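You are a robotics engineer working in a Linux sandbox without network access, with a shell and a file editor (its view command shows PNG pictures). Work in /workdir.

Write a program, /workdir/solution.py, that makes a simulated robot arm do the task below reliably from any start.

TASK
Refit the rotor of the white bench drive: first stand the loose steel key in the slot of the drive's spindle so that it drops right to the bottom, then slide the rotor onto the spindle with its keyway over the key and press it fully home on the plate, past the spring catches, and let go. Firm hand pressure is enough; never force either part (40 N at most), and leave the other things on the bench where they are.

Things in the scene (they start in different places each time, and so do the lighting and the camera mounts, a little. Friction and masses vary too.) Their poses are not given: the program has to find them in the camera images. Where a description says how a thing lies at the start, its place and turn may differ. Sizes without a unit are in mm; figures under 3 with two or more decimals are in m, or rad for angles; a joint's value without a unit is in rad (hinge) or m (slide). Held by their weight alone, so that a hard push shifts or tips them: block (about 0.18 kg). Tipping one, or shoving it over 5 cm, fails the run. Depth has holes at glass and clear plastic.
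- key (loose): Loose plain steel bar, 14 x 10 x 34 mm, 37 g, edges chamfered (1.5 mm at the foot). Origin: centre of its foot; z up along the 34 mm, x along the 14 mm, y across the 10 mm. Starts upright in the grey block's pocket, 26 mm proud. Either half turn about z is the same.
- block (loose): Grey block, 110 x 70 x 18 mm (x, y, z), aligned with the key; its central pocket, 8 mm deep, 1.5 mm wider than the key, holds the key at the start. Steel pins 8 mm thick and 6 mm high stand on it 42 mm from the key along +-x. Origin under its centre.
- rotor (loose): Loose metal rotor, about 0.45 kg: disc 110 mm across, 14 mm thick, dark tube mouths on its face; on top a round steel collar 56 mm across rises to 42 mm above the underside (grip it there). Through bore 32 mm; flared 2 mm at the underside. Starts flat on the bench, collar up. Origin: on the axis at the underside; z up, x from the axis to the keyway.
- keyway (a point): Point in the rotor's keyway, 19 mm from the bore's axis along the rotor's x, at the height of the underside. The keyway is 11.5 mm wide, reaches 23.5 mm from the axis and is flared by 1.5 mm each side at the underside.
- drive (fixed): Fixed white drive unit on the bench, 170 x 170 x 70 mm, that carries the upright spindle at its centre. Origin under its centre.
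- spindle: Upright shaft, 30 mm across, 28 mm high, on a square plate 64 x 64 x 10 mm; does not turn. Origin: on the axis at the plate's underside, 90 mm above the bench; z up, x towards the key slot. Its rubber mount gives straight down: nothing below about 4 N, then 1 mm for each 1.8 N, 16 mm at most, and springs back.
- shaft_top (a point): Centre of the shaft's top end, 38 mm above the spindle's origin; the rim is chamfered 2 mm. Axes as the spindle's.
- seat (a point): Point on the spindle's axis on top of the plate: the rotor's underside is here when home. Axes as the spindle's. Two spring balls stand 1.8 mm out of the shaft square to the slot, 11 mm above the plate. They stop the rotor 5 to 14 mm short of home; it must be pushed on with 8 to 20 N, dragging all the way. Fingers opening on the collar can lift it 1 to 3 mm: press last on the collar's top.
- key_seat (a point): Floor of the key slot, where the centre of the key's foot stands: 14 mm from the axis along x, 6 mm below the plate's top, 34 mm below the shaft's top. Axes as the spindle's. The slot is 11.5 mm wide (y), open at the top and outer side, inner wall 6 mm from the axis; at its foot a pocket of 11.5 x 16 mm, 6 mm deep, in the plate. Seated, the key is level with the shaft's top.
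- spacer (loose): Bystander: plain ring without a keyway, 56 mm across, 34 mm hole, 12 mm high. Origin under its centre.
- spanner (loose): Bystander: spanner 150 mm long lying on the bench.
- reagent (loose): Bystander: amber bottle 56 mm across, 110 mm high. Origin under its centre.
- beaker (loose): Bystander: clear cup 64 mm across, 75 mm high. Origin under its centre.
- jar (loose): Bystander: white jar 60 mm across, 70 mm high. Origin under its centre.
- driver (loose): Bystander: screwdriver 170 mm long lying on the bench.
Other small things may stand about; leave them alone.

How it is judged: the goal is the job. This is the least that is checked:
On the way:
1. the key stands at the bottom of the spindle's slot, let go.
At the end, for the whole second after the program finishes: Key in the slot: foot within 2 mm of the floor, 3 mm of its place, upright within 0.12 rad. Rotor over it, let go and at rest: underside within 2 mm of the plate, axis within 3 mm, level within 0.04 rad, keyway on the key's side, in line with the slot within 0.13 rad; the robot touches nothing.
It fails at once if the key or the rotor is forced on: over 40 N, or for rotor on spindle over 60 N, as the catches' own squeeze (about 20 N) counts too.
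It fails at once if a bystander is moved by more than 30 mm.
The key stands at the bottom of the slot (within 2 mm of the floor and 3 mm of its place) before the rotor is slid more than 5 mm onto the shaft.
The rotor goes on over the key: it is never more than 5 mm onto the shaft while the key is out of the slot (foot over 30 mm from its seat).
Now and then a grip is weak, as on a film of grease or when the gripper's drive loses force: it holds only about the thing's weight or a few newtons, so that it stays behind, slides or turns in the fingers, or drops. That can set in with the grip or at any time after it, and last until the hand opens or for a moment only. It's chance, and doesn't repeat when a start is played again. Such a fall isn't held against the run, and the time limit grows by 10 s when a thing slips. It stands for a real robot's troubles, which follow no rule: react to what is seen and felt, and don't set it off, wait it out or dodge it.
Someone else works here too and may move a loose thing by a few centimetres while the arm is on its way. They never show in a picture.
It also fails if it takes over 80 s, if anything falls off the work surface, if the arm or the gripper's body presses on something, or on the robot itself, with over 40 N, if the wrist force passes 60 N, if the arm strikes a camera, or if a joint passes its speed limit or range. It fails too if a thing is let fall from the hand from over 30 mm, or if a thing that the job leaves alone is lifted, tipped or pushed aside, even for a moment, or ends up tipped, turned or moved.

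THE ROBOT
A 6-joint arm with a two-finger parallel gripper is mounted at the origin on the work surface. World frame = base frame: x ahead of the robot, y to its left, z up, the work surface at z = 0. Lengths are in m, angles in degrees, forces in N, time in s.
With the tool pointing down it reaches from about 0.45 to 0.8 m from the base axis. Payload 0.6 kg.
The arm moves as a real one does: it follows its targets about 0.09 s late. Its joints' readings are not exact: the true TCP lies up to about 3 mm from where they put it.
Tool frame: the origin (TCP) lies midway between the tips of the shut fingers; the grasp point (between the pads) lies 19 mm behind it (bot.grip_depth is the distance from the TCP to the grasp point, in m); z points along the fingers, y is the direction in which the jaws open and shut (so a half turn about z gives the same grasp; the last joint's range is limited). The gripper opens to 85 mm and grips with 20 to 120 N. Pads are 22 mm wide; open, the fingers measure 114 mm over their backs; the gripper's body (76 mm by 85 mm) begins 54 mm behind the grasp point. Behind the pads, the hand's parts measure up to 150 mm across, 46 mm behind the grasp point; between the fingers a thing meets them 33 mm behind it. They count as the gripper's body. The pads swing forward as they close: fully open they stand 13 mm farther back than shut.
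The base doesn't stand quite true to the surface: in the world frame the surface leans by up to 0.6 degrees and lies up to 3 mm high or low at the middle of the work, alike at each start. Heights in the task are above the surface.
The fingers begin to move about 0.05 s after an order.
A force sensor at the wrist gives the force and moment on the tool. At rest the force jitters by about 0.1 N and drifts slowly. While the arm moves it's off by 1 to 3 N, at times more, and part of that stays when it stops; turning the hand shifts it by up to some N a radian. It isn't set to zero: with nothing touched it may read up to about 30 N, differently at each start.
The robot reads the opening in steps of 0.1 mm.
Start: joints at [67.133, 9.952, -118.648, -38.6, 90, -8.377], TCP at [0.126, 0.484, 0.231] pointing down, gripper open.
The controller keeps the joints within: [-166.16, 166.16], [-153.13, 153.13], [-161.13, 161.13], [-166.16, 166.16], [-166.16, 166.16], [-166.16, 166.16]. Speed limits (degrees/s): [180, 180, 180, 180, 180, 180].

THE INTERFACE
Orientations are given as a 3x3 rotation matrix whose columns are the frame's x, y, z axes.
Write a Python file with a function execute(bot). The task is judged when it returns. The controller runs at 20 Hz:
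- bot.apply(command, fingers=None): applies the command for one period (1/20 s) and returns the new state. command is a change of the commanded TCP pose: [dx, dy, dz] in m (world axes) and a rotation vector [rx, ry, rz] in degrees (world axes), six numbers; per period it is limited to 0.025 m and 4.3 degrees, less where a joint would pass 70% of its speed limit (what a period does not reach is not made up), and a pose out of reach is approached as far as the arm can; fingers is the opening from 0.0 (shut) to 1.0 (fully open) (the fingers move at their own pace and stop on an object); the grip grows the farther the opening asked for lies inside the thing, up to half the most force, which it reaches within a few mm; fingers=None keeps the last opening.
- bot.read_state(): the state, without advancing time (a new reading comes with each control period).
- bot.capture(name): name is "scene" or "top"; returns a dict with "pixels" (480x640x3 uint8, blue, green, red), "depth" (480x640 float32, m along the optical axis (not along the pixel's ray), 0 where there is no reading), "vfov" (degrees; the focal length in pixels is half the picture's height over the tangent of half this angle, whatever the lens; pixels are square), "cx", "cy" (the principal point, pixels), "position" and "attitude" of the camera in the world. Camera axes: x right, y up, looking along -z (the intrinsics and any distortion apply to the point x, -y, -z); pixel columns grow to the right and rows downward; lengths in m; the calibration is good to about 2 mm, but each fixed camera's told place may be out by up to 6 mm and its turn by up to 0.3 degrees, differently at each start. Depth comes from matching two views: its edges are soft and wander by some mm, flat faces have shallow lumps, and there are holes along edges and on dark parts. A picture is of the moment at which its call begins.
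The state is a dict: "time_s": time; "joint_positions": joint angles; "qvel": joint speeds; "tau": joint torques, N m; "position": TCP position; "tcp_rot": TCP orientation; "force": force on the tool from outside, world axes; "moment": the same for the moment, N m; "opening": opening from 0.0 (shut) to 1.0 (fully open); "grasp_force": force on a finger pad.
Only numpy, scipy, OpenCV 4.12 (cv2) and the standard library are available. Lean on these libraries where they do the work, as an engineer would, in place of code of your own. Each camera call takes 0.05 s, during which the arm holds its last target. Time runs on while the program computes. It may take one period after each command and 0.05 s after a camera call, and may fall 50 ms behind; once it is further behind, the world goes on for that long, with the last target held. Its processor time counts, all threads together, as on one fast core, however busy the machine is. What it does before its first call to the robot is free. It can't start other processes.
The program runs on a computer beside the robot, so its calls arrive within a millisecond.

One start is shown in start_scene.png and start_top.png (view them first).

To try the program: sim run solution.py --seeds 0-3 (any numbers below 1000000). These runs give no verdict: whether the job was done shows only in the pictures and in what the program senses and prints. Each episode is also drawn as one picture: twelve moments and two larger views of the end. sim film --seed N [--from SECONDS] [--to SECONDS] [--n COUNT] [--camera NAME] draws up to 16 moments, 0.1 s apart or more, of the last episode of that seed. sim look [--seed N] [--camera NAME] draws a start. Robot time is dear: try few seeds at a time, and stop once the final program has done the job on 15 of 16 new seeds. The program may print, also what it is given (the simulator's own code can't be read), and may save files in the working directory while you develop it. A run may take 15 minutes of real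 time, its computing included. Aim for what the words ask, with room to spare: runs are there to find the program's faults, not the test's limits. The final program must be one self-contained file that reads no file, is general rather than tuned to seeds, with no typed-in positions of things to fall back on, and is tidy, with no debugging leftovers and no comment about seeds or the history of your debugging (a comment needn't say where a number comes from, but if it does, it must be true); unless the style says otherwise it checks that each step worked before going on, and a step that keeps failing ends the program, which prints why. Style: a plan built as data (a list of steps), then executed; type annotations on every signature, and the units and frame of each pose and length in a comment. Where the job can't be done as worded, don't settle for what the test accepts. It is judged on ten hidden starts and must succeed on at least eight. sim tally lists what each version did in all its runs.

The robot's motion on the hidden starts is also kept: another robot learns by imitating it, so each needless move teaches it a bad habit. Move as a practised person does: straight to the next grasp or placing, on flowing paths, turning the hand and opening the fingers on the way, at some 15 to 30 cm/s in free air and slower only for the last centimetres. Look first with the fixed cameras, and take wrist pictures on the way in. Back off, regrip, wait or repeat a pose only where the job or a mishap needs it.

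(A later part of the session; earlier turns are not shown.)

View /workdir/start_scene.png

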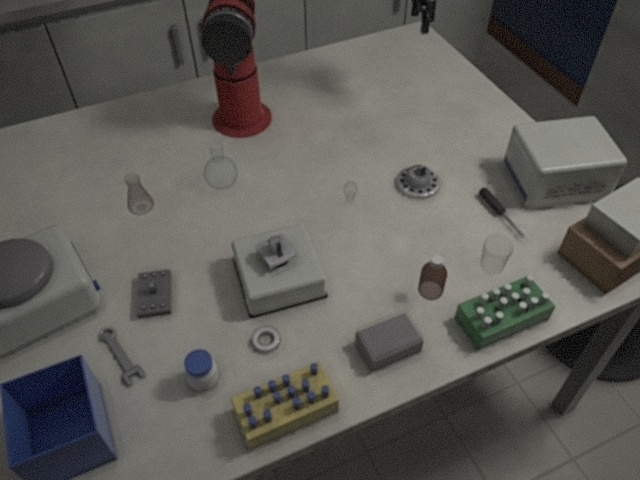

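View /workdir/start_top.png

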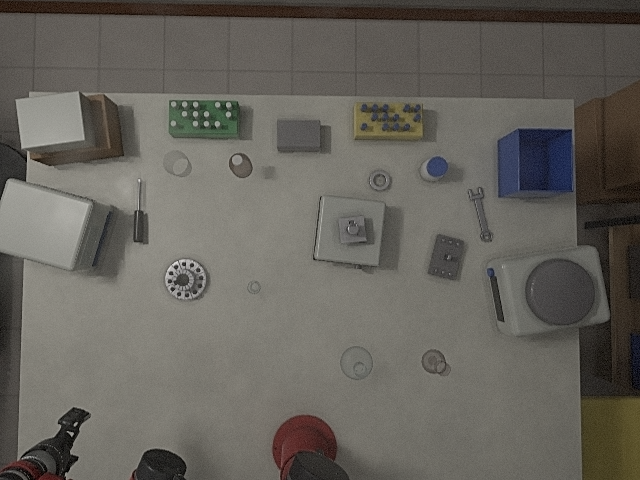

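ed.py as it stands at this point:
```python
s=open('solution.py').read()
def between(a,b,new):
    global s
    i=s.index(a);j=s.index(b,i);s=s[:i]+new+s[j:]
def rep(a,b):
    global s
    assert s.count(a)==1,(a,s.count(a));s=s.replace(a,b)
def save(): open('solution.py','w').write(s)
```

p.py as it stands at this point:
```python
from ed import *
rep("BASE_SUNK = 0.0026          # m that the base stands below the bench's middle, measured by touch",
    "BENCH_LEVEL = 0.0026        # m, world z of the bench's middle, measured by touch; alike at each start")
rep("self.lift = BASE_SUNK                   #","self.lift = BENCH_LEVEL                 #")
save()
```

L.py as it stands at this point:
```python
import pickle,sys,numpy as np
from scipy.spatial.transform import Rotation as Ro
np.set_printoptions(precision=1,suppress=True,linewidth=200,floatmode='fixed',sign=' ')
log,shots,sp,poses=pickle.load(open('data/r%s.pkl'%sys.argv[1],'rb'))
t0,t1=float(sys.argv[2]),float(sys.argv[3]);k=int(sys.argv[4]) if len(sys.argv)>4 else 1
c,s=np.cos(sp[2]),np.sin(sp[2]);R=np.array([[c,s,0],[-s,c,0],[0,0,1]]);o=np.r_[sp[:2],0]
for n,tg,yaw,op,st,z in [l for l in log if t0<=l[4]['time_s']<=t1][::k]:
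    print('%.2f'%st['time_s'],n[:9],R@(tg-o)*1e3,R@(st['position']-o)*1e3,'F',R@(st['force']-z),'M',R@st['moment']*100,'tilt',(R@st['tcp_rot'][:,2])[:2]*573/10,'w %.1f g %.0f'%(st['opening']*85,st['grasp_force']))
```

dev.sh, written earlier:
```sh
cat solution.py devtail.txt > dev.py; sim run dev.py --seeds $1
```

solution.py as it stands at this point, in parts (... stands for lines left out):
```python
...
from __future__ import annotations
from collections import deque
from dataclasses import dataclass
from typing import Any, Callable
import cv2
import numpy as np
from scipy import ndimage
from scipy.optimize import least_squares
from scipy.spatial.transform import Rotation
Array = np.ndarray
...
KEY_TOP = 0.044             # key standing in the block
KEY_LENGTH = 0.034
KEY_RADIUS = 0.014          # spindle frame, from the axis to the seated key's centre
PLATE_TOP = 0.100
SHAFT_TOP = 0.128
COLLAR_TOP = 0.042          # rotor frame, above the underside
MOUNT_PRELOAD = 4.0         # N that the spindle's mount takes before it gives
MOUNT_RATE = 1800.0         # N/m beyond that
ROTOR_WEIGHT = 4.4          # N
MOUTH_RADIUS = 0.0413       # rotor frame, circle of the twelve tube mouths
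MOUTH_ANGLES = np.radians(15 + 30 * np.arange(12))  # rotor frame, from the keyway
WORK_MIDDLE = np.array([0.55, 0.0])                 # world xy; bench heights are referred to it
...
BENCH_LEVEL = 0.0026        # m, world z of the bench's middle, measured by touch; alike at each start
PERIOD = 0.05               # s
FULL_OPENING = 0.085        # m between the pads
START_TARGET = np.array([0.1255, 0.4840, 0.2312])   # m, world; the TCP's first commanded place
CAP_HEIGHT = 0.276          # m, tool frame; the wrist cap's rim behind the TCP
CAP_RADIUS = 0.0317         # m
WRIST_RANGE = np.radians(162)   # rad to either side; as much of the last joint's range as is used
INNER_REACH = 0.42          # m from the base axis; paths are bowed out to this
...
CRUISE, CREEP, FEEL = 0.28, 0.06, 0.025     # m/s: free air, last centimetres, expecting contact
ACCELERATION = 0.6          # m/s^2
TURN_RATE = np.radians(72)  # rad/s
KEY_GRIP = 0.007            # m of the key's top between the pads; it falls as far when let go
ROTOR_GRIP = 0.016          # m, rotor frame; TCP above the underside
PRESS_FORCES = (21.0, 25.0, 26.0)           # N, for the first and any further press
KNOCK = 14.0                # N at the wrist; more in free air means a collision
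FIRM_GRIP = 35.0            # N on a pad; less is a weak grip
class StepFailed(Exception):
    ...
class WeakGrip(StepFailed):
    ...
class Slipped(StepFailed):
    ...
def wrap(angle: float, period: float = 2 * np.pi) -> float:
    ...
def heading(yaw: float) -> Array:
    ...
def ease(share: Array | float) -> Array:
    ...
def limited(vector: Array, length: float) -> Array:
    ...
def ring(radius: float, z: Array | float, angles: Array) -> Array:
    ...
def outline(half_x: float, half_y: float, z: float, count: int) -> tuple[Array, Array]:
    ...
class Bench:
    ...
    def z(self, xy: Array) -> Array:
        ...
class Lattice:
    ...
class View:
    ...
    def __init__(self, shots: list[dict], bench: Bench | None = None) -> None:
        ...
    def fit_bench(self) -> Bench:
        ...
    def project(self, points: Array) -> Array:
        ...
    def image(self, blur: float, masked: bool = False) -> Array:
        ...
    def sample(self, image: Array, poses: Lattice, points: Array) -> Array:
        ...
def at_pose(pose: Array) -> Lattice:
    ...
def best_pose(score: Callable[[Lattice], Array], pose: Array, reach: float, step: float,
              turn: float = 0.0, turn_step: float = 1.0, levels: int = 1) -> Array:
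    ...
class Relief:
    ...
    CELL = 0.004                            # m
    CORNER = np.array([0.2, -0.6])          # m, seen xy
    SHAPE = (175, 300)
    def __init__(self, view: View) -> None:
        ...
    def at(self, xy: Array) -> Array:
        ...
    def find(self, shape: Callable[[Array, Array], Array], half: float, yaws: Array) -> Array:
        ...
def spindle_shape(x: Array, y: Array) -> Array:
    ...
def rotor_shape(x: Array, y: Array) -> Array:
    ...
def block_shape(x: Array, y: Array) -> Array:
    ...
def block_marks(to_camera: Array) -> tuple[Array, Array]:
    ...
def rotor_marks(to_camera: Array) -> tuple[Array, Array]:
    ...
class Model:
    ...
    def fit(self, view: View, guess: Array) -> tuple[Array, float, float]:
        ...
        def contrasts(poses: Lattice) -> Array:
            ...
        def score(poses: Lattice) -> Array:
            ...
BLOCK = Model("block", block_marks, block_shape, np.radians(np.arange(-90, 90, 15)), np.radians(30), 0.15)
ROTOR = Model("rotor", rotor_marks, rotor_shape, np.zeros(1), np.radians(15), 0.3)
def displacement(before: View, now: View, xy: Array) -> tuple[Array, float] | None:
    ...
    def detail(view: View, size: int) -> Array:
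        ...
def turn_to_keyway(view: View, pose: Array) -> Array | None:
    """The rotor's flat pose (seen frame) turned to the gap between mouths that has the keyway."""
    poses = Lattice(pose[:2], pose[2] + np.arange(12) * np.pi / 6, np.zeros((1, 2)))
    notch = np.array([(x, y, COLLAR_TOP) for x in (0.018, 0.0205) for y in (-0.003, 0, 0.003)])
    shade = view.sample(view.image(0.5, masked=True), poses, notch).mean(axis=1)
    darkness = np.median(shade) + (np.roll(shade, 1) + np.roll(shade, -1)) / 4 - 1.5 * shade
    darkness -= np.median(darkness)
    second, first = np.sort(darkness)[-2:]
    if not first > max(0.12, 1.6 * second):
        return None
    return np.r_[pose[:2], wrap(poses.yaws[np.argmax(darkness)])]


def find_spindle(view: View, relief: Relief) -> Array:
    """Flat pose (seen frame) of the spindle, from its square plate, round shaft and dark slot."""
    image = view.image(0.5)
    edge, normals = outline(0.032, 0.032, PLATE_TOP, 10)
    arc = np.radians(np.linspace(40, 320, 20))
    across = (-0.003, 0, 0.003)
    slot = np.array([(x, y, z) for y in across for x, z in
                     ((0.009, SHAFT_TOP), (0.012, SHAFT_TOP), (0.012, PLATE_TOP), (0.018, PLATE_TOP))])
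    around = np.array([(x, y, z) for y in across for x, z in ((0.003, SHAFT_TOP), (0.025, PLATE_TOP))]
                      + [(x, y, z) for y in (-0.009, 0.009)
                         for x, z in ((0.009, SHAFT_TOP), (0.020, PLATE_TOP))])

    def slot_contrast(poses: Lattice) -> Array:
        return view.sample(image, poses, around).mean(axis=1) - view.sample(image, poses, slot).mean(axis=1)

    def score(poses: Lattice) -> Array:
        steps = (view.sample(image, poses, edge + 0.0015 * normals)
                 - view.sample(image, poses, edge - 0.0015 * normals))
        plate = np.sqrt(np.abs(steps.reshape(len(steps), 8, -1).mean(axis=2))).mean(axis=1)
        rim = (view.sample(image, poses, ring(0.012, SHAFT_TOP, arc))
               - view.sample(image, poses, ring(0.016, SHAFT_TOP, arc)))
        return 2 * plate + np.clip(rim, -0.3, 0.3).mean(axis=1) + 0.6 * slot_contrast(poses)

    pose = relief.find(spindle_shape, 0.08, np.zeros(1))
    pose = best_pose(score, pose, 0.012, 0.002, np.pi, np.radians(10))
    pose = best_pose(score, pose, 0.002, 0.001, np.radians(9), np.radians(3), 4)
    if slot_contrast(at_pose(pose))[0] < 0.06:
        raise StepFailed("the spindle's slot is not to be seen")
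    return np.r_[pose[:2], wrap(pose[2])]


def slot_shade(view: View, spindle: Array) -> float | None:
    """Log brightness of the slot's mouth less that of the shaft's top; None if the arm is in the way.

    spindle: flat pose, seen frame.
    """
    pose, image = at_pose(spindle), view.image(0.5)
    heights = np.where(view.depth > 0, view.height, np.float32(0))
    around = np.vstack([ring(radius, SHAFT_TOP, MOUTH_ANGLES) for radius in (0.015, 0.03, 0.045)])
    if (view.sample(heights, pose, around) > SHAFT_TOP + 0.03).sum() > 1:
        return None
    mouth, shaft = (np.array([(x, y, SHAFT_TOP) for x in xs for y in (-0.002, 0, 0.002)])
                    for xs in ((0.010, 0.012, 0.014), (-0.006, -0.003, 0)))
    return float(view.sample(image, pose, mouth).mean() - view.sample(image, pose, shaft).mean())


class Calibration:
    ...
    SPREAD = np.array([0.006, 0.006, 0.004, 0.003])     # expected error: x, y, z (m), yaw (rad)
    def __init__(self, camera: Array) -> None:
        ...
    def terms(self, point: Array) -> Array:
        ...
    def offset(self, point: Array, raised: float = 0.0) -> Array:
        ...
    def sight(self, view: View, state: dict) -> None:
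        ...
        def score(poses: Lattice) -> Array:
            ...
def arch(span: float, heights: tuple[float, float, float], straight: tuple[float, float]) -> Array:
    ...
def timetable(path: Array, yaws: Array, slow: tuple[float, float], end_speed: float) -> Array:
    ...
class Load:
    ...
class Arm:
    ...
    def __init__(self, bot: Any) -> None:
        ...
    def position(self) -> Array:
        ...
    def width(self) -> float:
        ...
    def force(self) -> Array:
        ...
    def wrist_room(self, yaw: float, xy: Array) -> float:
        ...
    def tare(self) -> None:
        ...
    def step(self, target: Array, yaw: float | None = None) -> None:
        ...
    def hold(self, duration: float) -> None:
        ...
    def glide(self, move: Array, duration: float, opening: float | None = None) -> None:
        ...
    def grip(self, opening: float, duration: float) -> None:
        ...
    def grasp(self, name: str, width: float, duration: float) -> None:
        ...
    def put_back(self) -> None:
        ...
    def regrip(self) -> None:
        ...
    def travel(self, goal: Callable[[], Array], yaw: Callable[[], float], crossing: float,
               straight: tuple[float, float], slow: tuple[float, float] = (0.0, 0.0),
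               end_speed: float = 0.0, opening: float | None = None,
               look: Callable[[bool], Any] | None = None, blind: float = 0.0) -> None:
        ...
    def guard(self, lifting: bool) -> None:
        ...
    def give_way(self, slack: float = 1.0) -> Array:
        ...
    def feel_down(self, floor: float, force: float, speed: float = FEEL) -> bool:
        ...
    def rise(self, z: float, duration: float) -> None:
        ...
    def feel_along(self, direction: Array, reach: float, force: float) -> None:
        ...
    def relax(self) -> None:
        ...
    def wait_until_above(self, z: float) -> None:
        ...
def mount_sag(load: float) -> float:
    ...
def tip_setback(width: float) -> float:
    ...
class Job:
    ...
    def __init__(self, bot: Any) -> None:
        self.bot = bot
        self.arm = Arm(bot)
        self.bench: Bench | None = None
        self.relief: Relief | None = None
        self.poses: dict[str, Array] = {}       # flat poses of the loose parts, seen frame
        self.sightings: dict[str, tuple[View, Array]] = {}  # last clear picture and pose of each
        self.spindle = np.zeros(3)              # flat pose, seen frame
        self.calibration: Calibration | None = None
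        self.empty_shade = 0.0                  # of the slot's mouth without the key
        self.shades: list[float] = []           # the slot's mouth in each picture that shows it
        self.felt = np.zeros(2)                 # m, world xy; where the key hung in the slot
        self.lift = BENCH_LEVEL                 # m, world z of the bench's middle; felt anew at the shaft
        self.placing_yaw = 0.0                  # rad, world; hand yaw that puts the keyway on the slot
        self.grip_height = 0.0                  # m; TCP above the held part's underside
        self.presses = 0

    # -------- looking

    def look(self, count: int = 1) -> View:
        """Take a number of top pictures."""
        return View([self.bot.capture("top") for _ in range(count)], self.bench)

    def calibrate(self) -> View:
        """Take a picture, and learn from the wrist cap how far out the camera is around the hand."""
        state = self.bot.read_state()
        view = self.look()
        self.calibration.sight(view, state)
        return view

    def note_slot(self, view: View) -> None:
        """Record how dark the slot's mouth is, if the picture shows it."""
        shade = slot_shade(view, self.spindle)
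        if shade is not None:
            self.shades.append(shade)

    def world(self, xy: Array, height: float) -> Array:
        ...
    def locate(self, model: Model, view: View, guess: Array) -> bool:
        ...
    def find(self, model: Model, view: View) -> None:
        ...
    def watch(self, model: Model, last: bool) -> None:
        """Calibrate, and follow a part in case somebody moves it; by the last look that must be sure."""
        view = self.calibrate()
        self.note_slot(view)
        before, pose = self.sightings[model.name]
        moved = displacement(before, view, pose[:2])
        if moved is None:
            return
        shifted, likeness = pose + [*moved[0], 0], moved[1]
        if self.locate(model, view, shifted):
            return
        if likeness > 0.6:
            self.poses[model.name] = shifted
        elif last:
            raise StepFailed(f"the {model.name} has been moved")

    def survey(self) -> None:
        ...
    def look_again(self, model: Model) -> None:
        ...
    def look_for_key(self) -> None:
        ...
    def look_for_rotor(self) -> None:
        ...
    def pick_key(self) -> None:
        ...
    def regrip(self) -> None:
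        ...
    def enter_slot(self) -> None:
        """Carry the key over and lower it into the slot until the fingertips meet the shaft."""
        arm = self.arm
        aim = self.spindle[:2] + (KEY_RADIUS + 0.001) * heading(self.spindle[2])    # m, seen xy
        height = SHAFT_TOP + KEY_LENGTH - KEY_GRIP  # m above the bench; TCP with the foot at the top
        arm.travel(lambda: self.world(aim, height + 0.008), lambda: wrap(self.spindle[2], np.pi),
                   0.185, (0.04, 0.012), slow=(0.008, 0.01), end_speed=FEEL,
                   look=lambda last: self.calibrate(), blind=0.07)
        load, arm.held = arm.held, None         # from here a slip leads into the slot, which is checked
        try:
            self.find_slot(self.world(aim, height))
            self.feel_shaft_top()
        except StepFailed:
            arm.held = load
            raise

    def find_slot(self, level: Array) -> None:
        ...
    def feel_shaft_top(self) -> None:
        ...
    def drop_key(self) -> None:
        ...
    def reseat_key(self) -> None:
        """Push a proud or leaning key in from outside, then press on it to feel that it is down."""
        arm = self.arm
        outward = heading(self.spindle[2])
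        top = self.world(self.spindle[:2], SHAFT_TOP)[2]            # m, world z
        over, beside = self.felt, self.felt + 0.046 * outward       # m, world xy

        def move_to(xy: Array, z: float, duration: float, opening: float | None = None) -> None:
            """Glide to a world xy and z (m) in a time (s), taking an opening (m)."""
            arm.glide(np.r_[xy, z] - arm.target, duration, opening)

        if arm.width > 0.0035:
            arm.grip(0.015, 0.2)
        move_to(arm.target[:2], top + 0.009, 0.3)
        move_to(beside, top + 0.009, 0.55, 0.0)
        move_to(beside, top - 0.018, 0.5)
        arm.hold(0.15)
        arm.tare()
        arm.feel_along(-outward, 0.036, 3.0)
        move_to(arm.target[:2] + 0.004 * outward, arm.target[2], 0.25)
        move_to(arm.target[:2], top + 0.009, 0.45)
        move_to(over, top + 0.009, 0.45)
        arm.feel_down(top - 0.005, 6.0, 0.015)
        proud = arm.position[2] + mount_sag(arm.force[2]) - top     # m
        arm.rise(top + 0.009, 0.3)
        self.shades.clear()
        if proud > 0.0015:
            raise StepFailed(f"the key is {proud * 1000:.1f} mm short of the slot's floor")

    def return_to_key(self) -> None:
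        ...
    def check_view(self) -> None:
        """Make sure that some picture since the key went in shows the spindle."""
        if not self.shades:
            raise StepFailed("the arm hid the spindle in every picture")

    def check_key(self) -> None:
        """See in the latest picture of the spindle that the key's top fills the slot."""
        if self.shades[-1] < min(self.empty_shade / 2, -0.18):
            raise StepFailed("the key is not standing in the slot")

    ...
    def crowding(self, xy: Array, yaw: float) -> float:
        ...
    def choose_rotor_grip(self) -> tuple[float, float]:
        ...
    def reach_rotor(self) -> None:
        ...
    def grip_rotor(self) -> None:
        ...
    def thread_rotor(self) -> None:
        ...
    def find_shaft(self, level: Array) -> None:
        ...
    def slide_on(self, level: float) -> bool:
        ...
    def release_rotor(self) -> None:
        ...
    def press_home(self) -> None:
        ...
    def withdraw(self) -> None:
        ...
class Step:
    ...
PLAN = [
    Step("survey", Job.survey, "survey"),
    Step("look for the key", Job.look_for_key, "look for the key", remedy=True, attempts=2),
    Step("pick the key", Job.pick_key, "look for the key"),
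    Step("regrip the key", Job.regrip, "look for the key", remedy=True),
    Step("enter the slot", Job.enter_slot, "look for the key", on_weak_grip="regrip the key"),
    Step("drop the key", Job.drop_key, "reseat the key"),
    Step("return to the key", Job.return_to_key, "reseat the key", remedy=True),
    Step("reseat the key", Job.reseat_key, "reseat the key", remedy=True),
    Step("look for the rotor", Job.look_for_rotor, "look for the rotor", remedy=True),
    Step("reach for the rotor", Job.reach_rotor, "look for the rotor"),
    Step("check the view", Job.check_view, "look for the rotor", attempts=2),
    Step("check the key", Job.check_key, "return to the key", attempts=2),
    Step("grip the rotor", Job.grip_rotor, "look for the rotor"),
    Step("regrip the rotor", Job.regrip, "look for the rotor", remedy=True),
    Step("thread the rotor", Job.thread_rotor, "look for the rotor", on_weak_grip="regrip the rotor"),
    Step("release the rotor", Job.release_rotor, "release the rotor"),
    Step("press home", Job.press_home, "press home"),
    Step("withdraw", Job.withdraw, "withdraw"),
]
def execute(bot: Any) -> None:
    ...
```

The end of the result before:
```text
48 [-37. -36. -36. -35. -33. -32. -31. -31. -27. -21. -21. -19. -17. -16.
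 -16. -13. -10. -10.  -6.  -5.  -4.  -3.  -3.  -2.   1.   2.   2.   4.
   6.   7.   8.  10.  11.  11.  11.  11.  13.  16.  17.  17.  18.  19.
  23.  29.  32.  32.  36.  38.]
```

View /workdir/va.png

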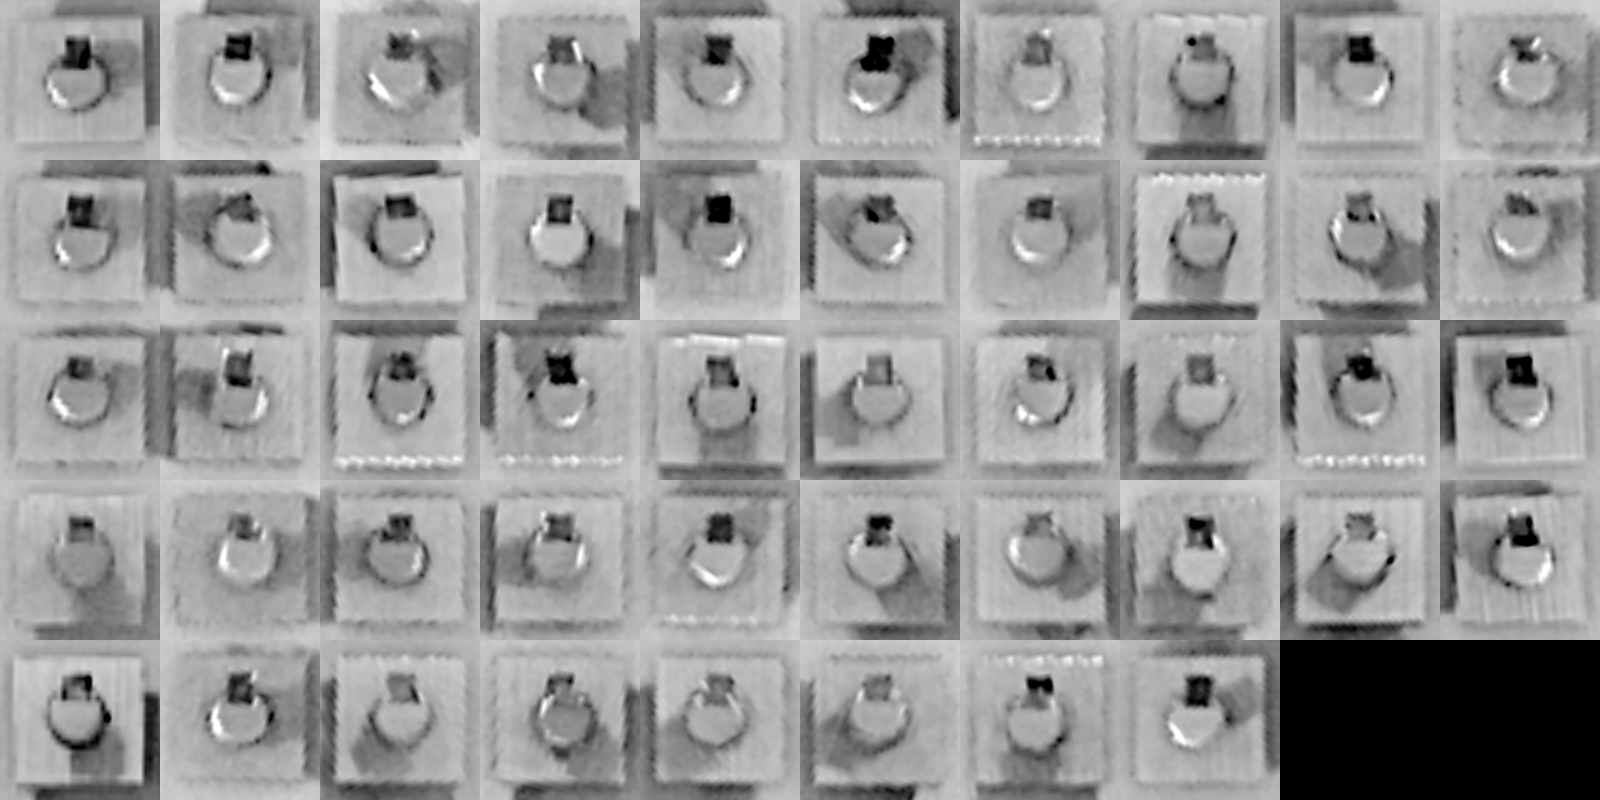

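```bash
cd /workdir && cat > Y2.py <<'E'
import pickle,numpy as np
from solution import *
np.set_printoptions(precision=2,suppress=True,linewidth=200)
D=pickle.load(open('data/sp.pk','rb'));V=[(View(t),sp) for f,t,sp in D]
def G(xs,ys,z=.1): return np.array([(x*1e-3,y*1e-3,z) for x in xs for y in ys])
def ev(name,fn):
    R=[]
    for v,sp in V:
        im=v.image(.5);L=Lattice(sp[:2],sp[2]+np.arange(4)*np.pi/2,np.zeros((1,2)))
        r=fn(lambda P:v.sample(im,L,P).mean(1));R.append((r[0],r[1:].max()))
    R=np.array(R);print(name,'true min',np.sort(R[:,0])[:4],'wrong max',np.sort(R[:,1])[-4:],'margin',np.sort(R[:,0]-R[:,1])[:5])
T=.128
ev('old',lambda S:(3*S(G([3],[-3,0,3],T))+3*S(G([25],[-3,0,3]))+2*S(G([9],[-9,9],T))+2*S(G([20],[-9,9])))/10-(S(G([9,12],[-3,0,3],T))+S(G([12,18],[-3,0,3])))/2)
for xs in([18,20],[19,20.5],[20],[17,19,21]):
  for ys in([-3,0,3],[-4,-2,0,2,4]):
    ev(f'min3 {xs}{ys}',lambda S:np.min([S(G(xs,[-9])),S(G(xs,[9])),S(G([25],ys))],0)-S(G(xs,ys)))
    ev(f'each {xs}{ys}',lambda S:np.min([S(G(xs,[-8.5]))-S(G(xs,[-4])),S(G(xs,[8.5]))-S(G(xs,[4])),S(G([24.5],ys))-S(G([20],ys))],0))
    ev(f'mean {xs}{ys}',lambda S:np.mean([S(G(xs,[-9])),S(G(xs,[9])),S(G([25],ys))],0)-S(G(xs,ys)))
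E
python3 Y2.py
```

```text
old true min [0.23 0.29 0.29 0.33] wrong max [0.17 0.18 0.22 0.32] margin [0.07 0.11 0.12 0.16 0.2 ]
min3 [18, 20][-3, 0, 3] true min [0.27 0.28 0.29 0.31] wrong max [0.12 0.15 0.17 0.18] margin [0.14 0.24 0.24 0.24 0.25]
each [18, 20][-3, 0, 3] true min [0.17 0.21 0.24 0.26] wrong max [0.09 0.1  0.11 0.14] margin [0.12 0.18 0.19 0.2  0.2 ]
mean [18, 20][-3, 0, 3] true min [0.35 0.37 0.38 0.41] wrong max [0.25 0.28 0.29 0.3 ] margin [0.19 0.2  0.2  0.23 0.23]
min3 [18, 20][-4, -2, 0, 2, 4] true min [0.26 0.27 0.29 0.31] wrong max [0.11 0.15 0.15 0.17] margin [0.15 0.24 0.24 0.25 0.25]
each [18, 20][-4, -2, 0, 2, 4] true min [0.17 0.21 0.24 0.26] wrong max [0.09 0.1  0.11 0.14] margin [0.1  0.18 0.19 0.2  0.2 ]
mean [18, 20][-4, -2, 0, 2, 4] true min [0.34 0.37 0.39 0.4 ] wrong max [0.25 0.26 0.28 0.28] margin [0.21 0.22 0.22 0.24 0.24]
min3 [19, 20.5][-3, 0, 3] true min [0.31 0.32 0.32 0.33] wrong max [0.11 0.11 0.13 0.18] margin [0.24 0.27 0.27 0.29 0.29]
each [19, 20.5][-3, 0, 3] true min [0.22 0.22 0.25 0.26] wrong max [0.08 0.08 0.09 0.09] margin [0.17 0.19 0.21 0.24 0.25]
mean [19, 20.5][-3, 0, 3] true min [0.37 0.39 0.4  0.41] wrong max [0.23 0.25 0.26 0.26] margin [0.21 0.26 0.28 0.28 0.29]
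min3 [19, 20.5][-4, -2, 0, 2, 4] true min [0.3  0.32 0.32 0.32] wrong max [0.1  0.11 0.13 0.17] margin [0.25 0.25 0.26 0.28 0.29]
each [19, 20.5][-4, -2, 0, 2, 4] true min [0.22 0.22 0.25 0.26] wrong max [0.08 0.08 0.09 0.09] margin [0.16 0.19 0.21 0.24 0.25]
mean [19, 20.5][-4, -2, 0, 2, 4] true min [0.37 0.38 0.39 0.42] wrong max [0.21 0.24 0.25 0.26] margin [0.23 0.26 0.26 0.29 0.3 ]
min3 [20][-3, 0, 3] true min [0.31 0.33 0.33 0.35] wrong max [0.11 0.11 0.13 0.18] margin [0.27 0.28 0.28 0.3  0.31]
each [20][-3, 0, 3] true min [0.23 0.23 0.25 0.26] wrong max [0.08 0.08 0.09 0.09] margin [0.17 0.21 0.22 0.22 0.23]
mean [20][-3, 0, 3] true min [0.38 0.4  0.4  0.41] wrong max [0.21 0.25 0.25 0.26] margin [0.21 0.28 0.28 0.29 0.3 ]
min3 [20][-4, -2, 0, 2, 4] true min [0.31 0.33 0.33 0.34] wrong max [0.1  0.1  0.12 0.18] margin [0.26 0.27 0.29 0.29 0.31]
each [20][-4, -2, 0, 2, 4] true min [0.23 0.23 0.25 0.26] wrong max [0.08 0.08 0.09 0.09] margin [0.17 0.21 0.22 0.22 0.23]
mean [20][-4, -2, 0, 2, 4] true min [0.38 0.39 0.39 0.41] wrong max [0.2  0.24 0.24 0.26] margin [0.22 0.26 0.27 0.29 0.3 ]
min3 [17, 19, 21][-3, 0, 3] true min [0.23 0.26 0.28 0.29] wrong max [0.12 0.16 0.19 0.19] margin [0.11 0.2  0.2  0.23 0.23]
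each [17, 19, 21][-3, 0, 3] true min [0.19 0.21 0.22 0.23] wrong max [0.08 0.11 0.11 0.14] margin [0.14 0.15 0.17 0.18 0.19]
mean [17, 19, 21][-3, 0, 3] true min [0.33 0.36 0.37 0.38] wrong max [0.27 0.28 0.29 0.29] margin [0.15 0.19 0.19 0.21 0.21]
min3 [17, 19, 21][-4, -2, 0, 2, 4] true min [0.23 0.26 0.28 0.29] wrong max [0.12 0.15 0.17 0.18] margin [0.12 0.21 0.21 0.23 0.24]
each [17, 19, 21][-4, -2, 0, 2, 4] true min [0.19 0.21 0.22 0.23] wrong max [0.08 0.11 0.11 0.14] margin [0.13 0.15 0.17 0.18 0.19]
mean [17, 19, 21][-4, -2, 0, 2, 4] true min [0.33 0.36 0.37 0.37] wrong max [0.26 0.26 0.28 0.28] margin [0.17 0.21 0.21 0.21 0.22]
```

```bash
cd /workdir && cat > p.py <<'E'
from ed import *
between("    pose = relief.find(spindle_shape","def slot_shade",'''    def pocket_contrast(pose: Array) -> float:
        """The least step into the dark over the pocket's three walls; a shadow has no three edges."""
        def shade(xs: tuple[float, ...], ys: tuple[float, ...]) -> float:
            points = np.array([(x, y, PLATE_TOP) for x in xs for y in ys])      # m, spindle frame
            return float(view.sample(image, at_pose(pose), points).mean())

        sides = [shade((0.020,), (0.0085 * side,)) - shade((0.020,), (0.004 * side,)) for side in (-1, 1)]
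        return min(*sides, shade((0.0245,), across) - shade((0.020,), across))

    rough = relief.find(spindle_shape, 0.08, np.zeros(1))
    rough = best_pose(score, rough, 0.012, 0.002, np.pi, np.radians(10))
    quarters = [best_pose(score, rough + [0, 0, turn], 0.002, 0.001, np.radians(9), np.radians(3), 4)
                for turn in np.arange(4) * np.pi / 2]
    pose = max(quarters, key=pocket_contrast)
    if pocket_contrast(pose) < 0.06:
        raise StepFailed("the spindle's slot is not to be seen")
    return np.r_[pose[:2], wrap(pose[2])]


''')
rep("look=lambda last: self.calibrate(), blind=0.07)","look=lambda _: self.watch(ROTOR, False), blind=0.07)")
save()
E
python3 p.py; awk 'length>108' solution.py; grep -n "calibrate()" solution.py
cat > Y3.py <<'E'
import pickle,time,numpy as np,re
src=open('solution.py').read().replace("    pose = max(quarters, key=pocket_contrast)\n","    pose = max(quarters, key=pocket_contrast);OUT.append(sorted(map(pocket_contrast,quarters))[-2:])\n").replace("    if not first > max(0.12","    KW.append((first,second))\n    if not first > max(0.12")
open('/tmp/s3.py','w').write(src+"\nOUT=[];KW=[]\n");import sys;sys.path.insert(0,'/tmp')
from s3 import *
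np.set_printoptions(precision=2,suppress=True,linewidth=200)
D=pickle.load(open('data/sp.pk','rb'));E=[]
for f,t,sp in D:
    v=View(t);r=Relief(v);t0=time.time();p=find_spindle(v,r);E.append([*(p-sp)[:2]*1e3,np.degrees(wrap(p[2]-sp[2])),time.time()-t0])
    turn_to_keyway(v,ROTOR.fit(v,r.find(ROTOR.shape,.06,ROTOR.yaws))[0])
E=np.array(E);print(np.abs(E).max(0),E[np.abs(E[:,:3]).max(1)>.01]);O=np.array(OUT);print(np.sort(O[:,1])[:5],np.sort(O[:,0])[-5:],np.sort(O[:,1]-O[:,0])[:5])
K=np.array(KW);print(K[np.argsort(K[:,0]/K[:,1])][:8].T,np.sort(K[:,0])[:5])
E
python3 Y3.py
```

```text
801:        view = self.calibrate()
[0.   0.   0.   0.03] []
[0.23 0.23 0.25 0.26 0.27] [0.07 0.07 0.07 0.08 0.08] [0.2  0.21 0.21 0.24 0.24]
[[0.3  0.78 0.66 0.82 0.78 0.79 0.54 1.46]
 [0.07 0.17 0.14 0.18 0.15 0.15 0.1  0.27]] [0.3  0.54 0.55 0.66 0.69]
```

```bash
cd /workdir && cat > p.py <<'E'
from ed import *
rep('''        arm.feel_along(-outward, 0.036, 3.0)
''','''        arm.feel_along(-outward, 0.036, 3.0)
        stop = (arm.position[:2] - over) @ outward                  # m; half a pad and half a key if upright
        self.key_touched = bool(abs(stop - 0.018) < 0.003)
''')
rep('''        self.lift = BENCH_LEVEL ''','''        self.key_touched = False                # whether the key was felt upright after it was let go
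        self.lift = BENCH_LEVEL ''')
rep('''        if not self.shades:
''','''        if not (self.shades or self.key_touched):
''')
rep('''        """See in the latest picture of the spindle that the key's top fills the slot."""
        if self.shades[-1] <''','''        """Unless it was felt there, see in the latest picture that the key's top fills the slot."""
        if not self.key_touched and self.shades[-1] <''')
between("    def calibrate(self)","    def note_slot","")
rep('''        """Calibrate, and follow a part in case somebody moves it; by the last look that must be sure."""
        view = self.calibrate()
''','''        """Calibrate, and follow a part in case somebody moves it; by the last look that must be sure."""
        state = self.bot.read_state()
        view = self.look()
        self.calibration.sight(view, state)
''')
save()
E
python3 p.py; awk 'length>108' solution.py; sh dev.sh 303,305
```

```text
        stop = (arm.position[:2] - over) @ outward                  # m; half a pad and half a key if upright
seed 303: ran (21.25 s)
  peaks (forces smoothed over 0.04 s; joint_speed as a share of its limit): {'wrist_N': 21.46, 'joint_speed': 0.51}
  printed:
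     0.00 survey             p[124.9 482.5 227.3] yaw75 F[0. 0. 0.] w85.0 g0 off[0. 0. 0. 0.] lift2.6
     3.45 pick the key       p[586.2 248.2  38.5] yaw8 F[0.5 0.1 1.4] w7.3 g59 off[ 3.3 -2.1 -0.   1.2] lift2.6
     7.80 enter the slot     p[ 561.2 -119.5  133.1] yaw13 F[ 0.3 -0.7  0.2] w7.3 g59 off[ 3.2 -1.4  2.   0.1] lift2.7
     9.00 drop the key       p[ 561.6 -120.   132.2] yaw13 F[-0.2  0.1  0.5] w1.0 g0 off[ 3.2 -1.4  2.   0.1] lift2.7
    11.60 reach for the rotor p[ 377.6 -404.6   21.4] yaw-20 F[-0.7 -0.3 -0.4] w78.0 g0 off[ 2.8 -1.2  2.1 -1.5] lift2.7
    11.60 check the view     p[ 377.6 -404.6   21.4] yaw-20 F[-0.7 -0.3 -0.4] w78.0 g0 off[ 2.8 -1.2  2.1 -1.5] lift2.7
    11.60 check the key      p[ 377.6 -404.6   21.4] yaw-20 F[-0.7 -0.3 -0.4] w78.0 g0 off[ 2.8 -1.2  2.1 -1.5] lift2.7
    12.10 grip the rotor     p[ 378.4 -405.8   21.6] yaw-20 F[-0.8 -0.2  3.6] w53.8 g65 off[ 2.8 -1.2  2.1 -1.5] lift2.7
          slide True shift -1.5 -0.1 depth 19.3 shade -0.1 [-0.02 -0.04 -0.05]
    16.35 thread the rotor   p[ 547.4 -123.3  128.1] yaw-166 F[-2.5 -0.5  7.6] w53.8 g65 off[ 2.8 -1.2  2.1 -1.5] lift2.7
    17.40 release the rotor  p[ 547.4 -123.2  163.3] yaw-166 F[ 0.2 -0.1  0.4] w44.3 g0 off[ 2.8 -1.2  2.1 -1.5] lift2.7
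          short -1.1 at 25.5 N
    18.85 press home         p[ 548.2 -123.5  130.7] yaw-166 F[-2.6  0.8 21.1] w38.1 g11 off[ 2.8 -1.2  2.1 -1.5] lift2.7
    19.85 withdraw           p[ 547.4 -123.3  183.9] yaw-166 F[ 0.4  0.4 -0.2] w38.1 g0 off[ 2.8 -1.2  2.1 -1.5] lift2.7
    The key is seated and the rotor is home.
    WEAK [] [] 0
    tag 13870
seed 305: ran (20.95 s)
  peaks (forces smoothed over 0.04 s; joint_speed as a share of its limit): {'wrist_N': 21.58, 'joint_speed': 0.37}; upsets: ['rotor was moved 32 mm at 1.4 s']
  printed:
     0.00 survey             p[124.9 482.5 227.3] yaw75 F[0. 0. 0.] w85.0 g0 off[0. 0. 0. 0.] lift2.6
     4.30 pick the key       p[ 476.8 -159.1   40. ] yaw-23 F[-0.3  0.   1.5] w7.3 g59 off[ 0.1  8.7  0.5 -0. ] lift2.6
     8.60 enter the slot     p[653.5 114.2 131.8] yaw3 F[-0.3  0.1 -0. ] w5.8 g59 off[ 0.   8.2  2.8 -0.4] lift2.3
     9.80 drop the key       p[653.9 114.  131.2] yaw3 F[-0.2  0.1  0.1] w1.0 g0 off[ 0.   8.2  2.8 -0.4] lift2.3
    12.00 reach for the rotor p[440.8 165.4  18.9] yaw49 F[ 0.5 -0.  -0.5] w78.0 g0 off[ 0.   8.   3.1 -0.4] lift2.3
    12.00 check the view     p[440.8 165.4  18.9] yaw49 F[ 0.5 -0.  -0.5] w78.0 g0 off[ 0.   8.   3.1 -0.4] lift2.3
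    12.00 check the key      p[440.8 165.4  18.9] yaw49 F[ 0.5 -0.  -0.5] w78.0 g0 off[ 0.   8.   3.1 -0.4] lift2.3
    12.50 grip the rotor     p[441.9 165.6  18.9] yaw49 F[-0.5 -0.4  5.5] w53.8 g65 off[ 0.   8.   3.1 -0.4] lift2.3
          slide True shift 1.1 0.1 depth 19.9 shade -0.51 [-0.08 -0.05]
    15.90 thread the rotor   p[641.5 113.7 126.5] yaw3 F[-2.  -0.1  7.8] w53.8 g65 off[ 0.   8.   3.1 -0.4] lift2.3
    16.95 release the rotor  p[641.5 113.5 161.9] yaw3 F[-0.   0.  -0.1] w44.3 g0 off[ 0.   8.   3.1 -0.4] lift2.3
          short -0.8 at 25.7 N
    18.55 press home         p[642.2 113.4 129.8] yaw3 F[-1.8 -0.4 21.3] w38.1 g11 off[ 0.   8.   3.1 -0.4] lift2.3
    19.55 withdraw           p[641.7 113.7 183.3] yaw3 F[-0.2  0.8  0.4] w38.1 g0 off[ 0.   8.   3.1 -0.4] lift2.3
    The key is seated and the rotor is home.
    WEAK [('enter the slot', 5.85)] [('enter the slot', 6.0)] 4
    tag 64586
seed 303 drawn, picture: /workdir/pics/film_104_303.png
seed 305 drawn, picture: /workdir/pics/film_104_305.png
2 run
```

```bash
cd /workdir && python3 L.py 64586 5.7 6.3; python3 L.py 64586 7.2 9.8 | cut -c1-200; cat > W3.py <<'E'
import pickle,glob,os,numpy as np
for f in sorted(glob.glob('data/r*.pkl'),key=os.path.getmtime):
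    log,shots,sp,poses=pickle.load(open(f,'rb'))
    e=[l for l in log if l[0] in('enter the slot','thread the rotor') and l[4]['grasp_force']<50]
    if e: print(f,[(l[0][:5],round(l[4]['time_s'],2),round(l[4]['opening']*85,1),round(l[4]['grasp_force'],1)) for l in e][:12])
E
python3 W3.py
```

```text
5.70 enter the [ -61.7 -115.3  185.0] [ -77.0 -133.8  184.6] F [ 0.4  1.4  0.0] M [-30.4  11.9 -21.3] tilt [-0.1  0.1] w 7.3 g 59
5.75 enter the [ -53.5 -103.9  184.9] [ -68.9 -123.3  184.5] F [ 0.0 -0.8  0.0] M [-43.7  15.1 -19.2] tilt [-0.1  0.1] w 7.1 g 58
5.80 enter the [-45.4 -92.4 184.8] [ -60.8 -111.7  184.3] F [ 0.5 -0.6  0.6] M [-43.5  13.7 -21.3] tilt [-0.2  0.1] w 7.6 g 51
5.85 enter the [-37.3 -81.0 184.7] [ -52.7 -100.1  184.1] F [-0.3  0.1  0.4] M [-40.7  13.8 -22.4] tilt [-0.2  0.1] w 9.6 g 7
5.90 enter the [-29.1 -69.6 184.5] [-44.5 -88.9 183.9] F [-0.9 -0.6 -0.4] M [-43.6  14.4 -23.5] tilt [-0.2  0.1] w 9.7 g 4
5.95 enter the [-21.0 -58.2 184.1] [-36.4 -77.6 183.6] F [ 0.6 -0.7 -1.4] M [-41.8  12.3 -22.4] tilt [-0.2  0.1] w 9.7 g 3
6.00 enter the [-10.1 -42.9 183.5] [-28.2 -66.1 183.2] F [-0.0 -1.2 -1.6] M [-45.0  17.5 -22.9] tilt [-0.2  0.0] w 9.7 g 2
6.10 enter the [ -1.0 -30.1 182.7] [-13.5 -43.1 182.1] F [-1.0  3.2 -0.1] M [-17.3  14.2 -23.8] tilt [-0.2  0.1] w 5.8 g 59
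6.15 enter the [  3.9 -23.2 182.0] [ -8.1 -37.4 181.3] F [-0.5 -1.3 -0.8] M [-52.1  10.8 -23.4] tilt [-0.3  0.0] w 5.8 g 59
6.20 enter the [  7.9 -17.5 181.2] [ -1.8 -29.6 180.7] F [ 0.0 -1.0 -0.7] M [-45.9   7.8 -23.7] tilt [-0.3  0.0] w 5.8 g 59
6.25 enter the [ 11.1 -13.1 180.4] [  3.0 -21.1 179.9] F [ 0.7  2.0  0.1] M [-28.6   5.0 -23.2] tilt [-0.3  0.1] w 5.8 g 59
6.30 enter the [ 13.2 -10.0 179.4] [  6.6 -15.8 179.0] F [ 0.2  0.8 -0.5] M [-35.4   8.6 -24.2] tilt [-0.3  0.1] w 5.8 g 59
7.20 enter the [ 14.6  -8.1 151.6] [ 14.7  -8.6 153.7] F [-0.2 -0.6  0.0] M [-61.6   9.1 -22.8] tilt [-0.0 -0.1] w 5.8 g 59
7.25 enter the [ 14.6  -8.1 150.4] [ 14.7  -8.6 152.5] F [-0.5 -1.1  0.3] M [-63.7   9.8 -23.7] tilt [-0.0 -0.1] w 5.8 g 59
7.30 enter the [ 14.6  -8.1 149.1] [ 14.7  -8.6 151.3] F [-0.5 -0.9 -0.2] M [-65.5   8.5 -25.4] tilt [ 0.0 -0.1] w 5.8 g 59
7.35 enter the [ 14.6  -8.1 147.9] [ 14.7  -8.6 150.0] F [-0.4 -0.9 -0.0] M [-67.9   9.0 -23.1] tilt [ 0.0 -0.1] w 5.8 g 59
7.40 enter the [ 14.6  -8.1 146.6] [ 14.7  -8.6 148.8] F [-0.0 -1.1  0.0] M [-69.1   8.9 -24.4] tilt [ 0.0 -0.1] w 5.8 g 59
7.45 enter the [ 14.6  -8.1 145.4] [ 14.7  -8.6 147.5] F [ 0.1 -1.0  0.0] M [-72.2   9.8 -23.1] tilt [ 0.0 -0.1] w 5.8 g 59
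7.50 enter the [ 14.6  -8.1 144.1] [ 14.7  -8.6 146.3] F [ 0.0 -1.4 -0.1] M [-74.4  10.5 -24.0] tilt [ 0.0 -0.1] w 5.8 g 59
7.55 enter the [ 14.6  -8.2 142.9] [ 14.7  -8.6 145.0] F [ 0.1 -1.3  0.2] M [-77.7  10.3 -23.7] tilt [ 0.0 -0.1] w 5.8 g 59
7.60 enter the [ 14.6  -8.3 141.6] [ 14.8  -8.7 143.8] F [-0.1 -1.5  0.4] M [-80.5   9.9 -23.9] tilt [ 0.0 -0.1] w 5.8 g 59
7.65 enter the [ 14.6  -8.4 140.4] [ 14.8  -8.7 142.6] F [-0.3 -1.8  1.0] M [-82.9   9.6 -23.4] tilt [ 0.0 -0.1] w 5.8 g 59
7.70 enter the [ 14.6  -8.6 139.1] [ 14.7  -8.7 141.3] F [-0.2 -2.2  1.0] M [-86.8   9.4 -24.9] tilt [ 0.0 -0.1] w 5.8 g 59
7.75 enter the [ 14.5  -8.8 137.9] [ 14.7  -8.7 140.1] F [ 0.0 -2.0  0.6] M [-89.1   8.7 -22.6] tilt [ 0.0 -0.1] w 5.8 g 59
7.80 enter the [ 14.5  -9.0 136.6] [ 14.7  -8.7 138.8] F [-0.3 -2.3  0.1] M [-91.3   8.8 -24.2] tilt [ 0.0 -0.1] w 5.8 g 59
7.85 enter the [ 14.5  -9.3 135.4] [ 14.6  -8.7 137.6] F [ 0.2 -2.4  0.4] M [-92.3   9.5 -22.5] tilt [ 0.0 -0.0] w 5.8 g 59
7.90 enter the [ 14.5  -9.6 134.1] [ 14.6  -8.8 136.3] F [ 0.1 -2.0  0.6] M [-87.1  10.0 -23.6] tilt [ 0.0 -0.0] w 5.8 g 59
7.95 enter the [ 14.5  -9.9 132.9] [ 14.5  -8.9 135.0] F [-0.2 -1.7  0.3] M [-78.9  10.9 -23.4] tilt [ 0.0  0.0] w 5.8 g 59
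8.00 enter the [ 14.5 -10.0 131.6] [ 14.5  -8.9 133.7] F [-0.0 -1.3 -0.0] M [-67.7   9.2 -23.8] tilt [-0.0  0.0] w 5.8 g 59
8.05 enter the [ 14.5 -10.1 130.9] [ 14.4  -9.0 132.3] F [ 0.2 -1.0  0.2] M [-59.3   9.2 -23.2] tilt [-0.0  0.1] w 5.8 g 59
8.10 enter the [ 14.5 -10.1 130.1] [ 14.2  -9.0 131.1] F [ 0.1 -0.5 -0.3] M [-53.3   9.2 -24.3] tilt [-0.1  0.1] w 5.8 g 59
8.15 enter the [ 14.5 -10.1 129.4] [ 14.3  -9.1 130.4] F [-2.0 -0.2  2.9] M [-51.7  57.3 -25.9] tilt [-0.0  0.1] w 5.8 g 61
8.20 enter the [ 14.3 -10.1 128.6] [ 14.4  -9.0 130.3] F [-4.4 -0.6  4.0] M [-56.6  98.6 -27.1] tilt [ 0.0  0.1] w 5.8 g 61
8.25 enter the [ 14.4 -10.1 129.3] [ 14.5  -9.1 129.9] F [-3.9 -0.3  4.3] M [-50.5  87.1 -26.1] tilt [ 0.1  0.1] w 5.8 g 61
8.30 enter the [ 14.5 -10.1 130.7] [ 14.5  -9.1 129.7] F [-3.5  0.4  4.6] M [-42.2  81.3 -26.4] tilt [ 0.1  0.1] w 5.8 g 61
8.35 enter the [ 14.5 -10.1 132.2] [ 14.5  -9.1 130.0] F [-2.6  0.4  4.3] M [-39.6  65.3 -27.6] tilt [ 0.0  0.1] w 5.8 g 61
8.40 enter the [ 14.5 -10.1 132.8] [ 14.4  -9.1 130.6] F [ 0.3  1.2  0.5] M [-33.8   4.2 -23.9] tilt [-0.0  0.1] w 5.8 g 59
8.45 enter the [ 14.5 -10.1 132.8] [ 13.9  -9.7 130.9] F [-0.1  0.0 -0.2] M [-43.7  10.9 -22.7] tilt [-0.1  0.0] w 5.8 g 59
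8.50 enter the [ 14.5 -10.1 132.8] [ 13.8  -9.9 131.1] F [-0.4 -0.2 -0.5] M [-43.4   9.7 -23.7] tilt [-0.2  0.0] w 5.8 g 59
8.55 enter the [ 14.5 -10.1 132.8] [ 13.9  -9.9 131.5] F [ 0.0  0.2 -0.3] M [-41.8   9.0 -23.9] tilt [-0.1  0.0] w 5.8 g 59
8.60 enter the [ 14.5 -10.1 132.8] [ 14.1 -10.0 131.8] F [-0.3  0.1 -0.0] M [-42.0   9.8 -24.0] tilt [-0.1  0.0] w 5.8 g 59
8.65 drop the  [ 14.0 -10.1 132.8] [ 14.1 -10.0 132.0] F [-0.0  0.3 -0.3] M [-41.4   8.7 -23.5] tilt [-0.1  0.0] w 5.8 g 59
8.70 drop the  [ 13.5 -10.1 132.8] [ 14.1 -10.1 132.2] F [-0.2  0.1 -0.3] M [-43.2  10.7 -25.2] tilt [-0.1  0.0] w 5.8 g 59
8.75 drop the  [ 13.0 -10.1 132.8] [ 14.0 -10.1 132.7] F [ 0.0  0.0  0.0] M [-42.5   9.0 -24.5] tilt [-0.0  0.0] w 5.8 g 59
8.80 drop the  [ 12.5 -10.1 132.8] [ 13.6 -10.1 133.0] F [-0.0 -0.2  0.4] M [-41.0   9.5 -24.8] tilt [-0.0  0.0] w 5.8 g 59
8.85 drop the  [ 12.0 -10.1 132.8] [ 13.4 -10.1 133.2] F [ 2.1  0.1 -1.0] M [-40.0 -39.0 -24.1] tilt [ 0.0  0.0] w 5.8 g 59
8.90 drop the  [ 14.1 -10.1 132.8] [ 13.3 -10.2 133.7] F [ 2.6 -0.0 -0.7] M [-40.6 -54.4 -24.8] tilt [ 0.1  0.0] w 5.8 g 59
8.95 drop the  [ 14.4 -10.1 132.8] [ 13.5 -10.2 133.8] F [-0.1 -0.2  0.2] M [-44.7   7.0 -25.0] tilt [ 0.1 -0.0] w 5.8 g 59
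9.00 drop the  [ 14.4 -10.1 132.8] [ 13.8 -10.0 133.4] F [ 0.0  0.5 -0.2] M [-38.7   7.9 -23.4] tilt [ 0.0  0.0] w 5.8 g 59
9.05 drop the  [ 14.4 -10.1 132.4] [ 14.0 -10.2 133.3] F [-0.5 -0.1 -0.1] M [-42.7  10.2 -23.7] tilt [ 0.0  0.0] w 5.8 g 59
9.10 drop the  [ 14.4 -10.1 131.5] [ 14.3 -10.2 133.2] F [ 0.1  0.1  0.1] M [-42.7   8.6 -23.6] tilt [ 0.0  0.0] w 5.8 g 59
9.15 drop the  [ 14.4 -10.1 131.0] [ 14.2 -10.1 132.6] F [-0.2  0.3  0.0] M [-40.7   9.7 -23.6] tilt [-0.0  0.0] w 5.8 g 59
9.20 drop the  [ 14.4 -10.1 131.0] [ 14.1 -10.1 131.6] F [-0.6  0.1 -0.4] M [-42.5  10.0 -24.8] tilt [-0.1  0.0] w 5.8 g 59
9.25 drop the  [ 14.4 -10.1 131.0] [ 14.0 -10.2 130.9] F [-0.5 -0.0 -0.4] M [-41.8  10.7 -25.6] tilt [-0.1 -0.0] w 5.8 g 59
9.30 drop the  [ 14.4 -10.1 131.0] [ 14.2 -10.1 131.0] F [-0.5 -0.1 -0.2] M [-41.3   8.9 -23.5] tilt [-0.1  0.0] w 6.2 g 54
9.35 drop the  [ 14.4 -10.1 131.0] [ 14.4 -10.0 131.2] F [-0.2  0.1 -0.1] M [-41.3   8.3 -23.2] tilt [-0.0  0.0] w 8.9 g 14
9.40 drop the  [ 14.4 -10.1 131.0] [ 14.5 -10.1 131.3] F [-0.2  0.4  0.3] M [-40.9   9.4 -23.9] tilt [ 0.0  0.0] w 11.9 g 0
9.45 drop the  [ 14.4 -10.1 131.0] [ 14.5 -10.2 131.3] F [-0.3 -0.1  0.3] M [-43.1  10.0 -24.9] tilt [ 0.0  0.0] w 14.8 g 0
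9.50 drop the  [ 14.4 -10.1 131.0] [ 14.4 -10.1 131.3] F [-0.2  0.1  0.1] M [-43.2   9.7 -24.7] tilt [ 0.0  0.0] w 15.0 g 0
9.55 drop the  [ 14.4 -10.1 131.0] [ 14.5 -10.1 131.3] F [-0.2  0.2  0.3] M [-42.2  10.3 -25.4] tilt [ 0.0  0.0] w 15.0 g 0
9.60 drop the  [ 14.4 -10.1 131.0] [ 14.5 -10.1 131.3] F [-0.1 -0.4  0.4] M [-42.2   8.7 -23.8] tilt [ 0.0  0.0] w 10.8 g 0
9.65 drop the  [ 14.4 -10.1 131.0] [ 14.5 -10.1 131.3] F [ 0.1  0.0  0.3] M [-42.9   8.4 -24.7] tilt [ 0.0  0.0] w 6.1 g 0
9.70 drop the  [ 14.4 -10.1 131.0] [ 14.4 -10.1 131.3] F [-0.1  0.3  0.4] M [-40.6   9.0 -24.6] tilt [ 0.0  0.0] w 1.5 g 0
9.75 drop the  [ 14.4 -10.1 131.0] [ 14.5 -10.1 131.3] F [-0.2  0.3  0.3] M [-41.8   9.3 -24.0] tilt [ 0.0  0.0] w 1.0 g 0
9.80 drop the  [ 14.4 -10.1 131.0] [ 14.5 -10.2 131.2] F [-0.2  0.1  0.1] M [-42.4  10.0 -23.9] tilt [ 0.0  0.0] w 1.0 g 0
data/r21583.pkl [('enter', 3.2, 8.3, 49.7), ('enter', 3.25, 9.3, 17.4)]
data/r87325.pkl [('enter', 2.85, 9.3, 19.3)]
data/r27882.pkl [('threa', 14.4, 59.6, 0.0), ('threa', 14.45, 61.9, 0.0), ('threa', 14.5, 62.0, 0.0), ('threa', 14.55, 62.0, 0.0), ('threa', 14.6, 56.2, 0.0), ('threa', 14.65, 49.0, 0.0), ('threa', 14.7, 42.6, 0.0)]
data/r64586.pkl [('enter', 5.85, 9.6, 6.8), ('enter', 5.9, 9.7, 3.7), ('enter', 5.95, 9.7, 3.3), ('enter', 6.0, 9.7, 2.5)]
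```

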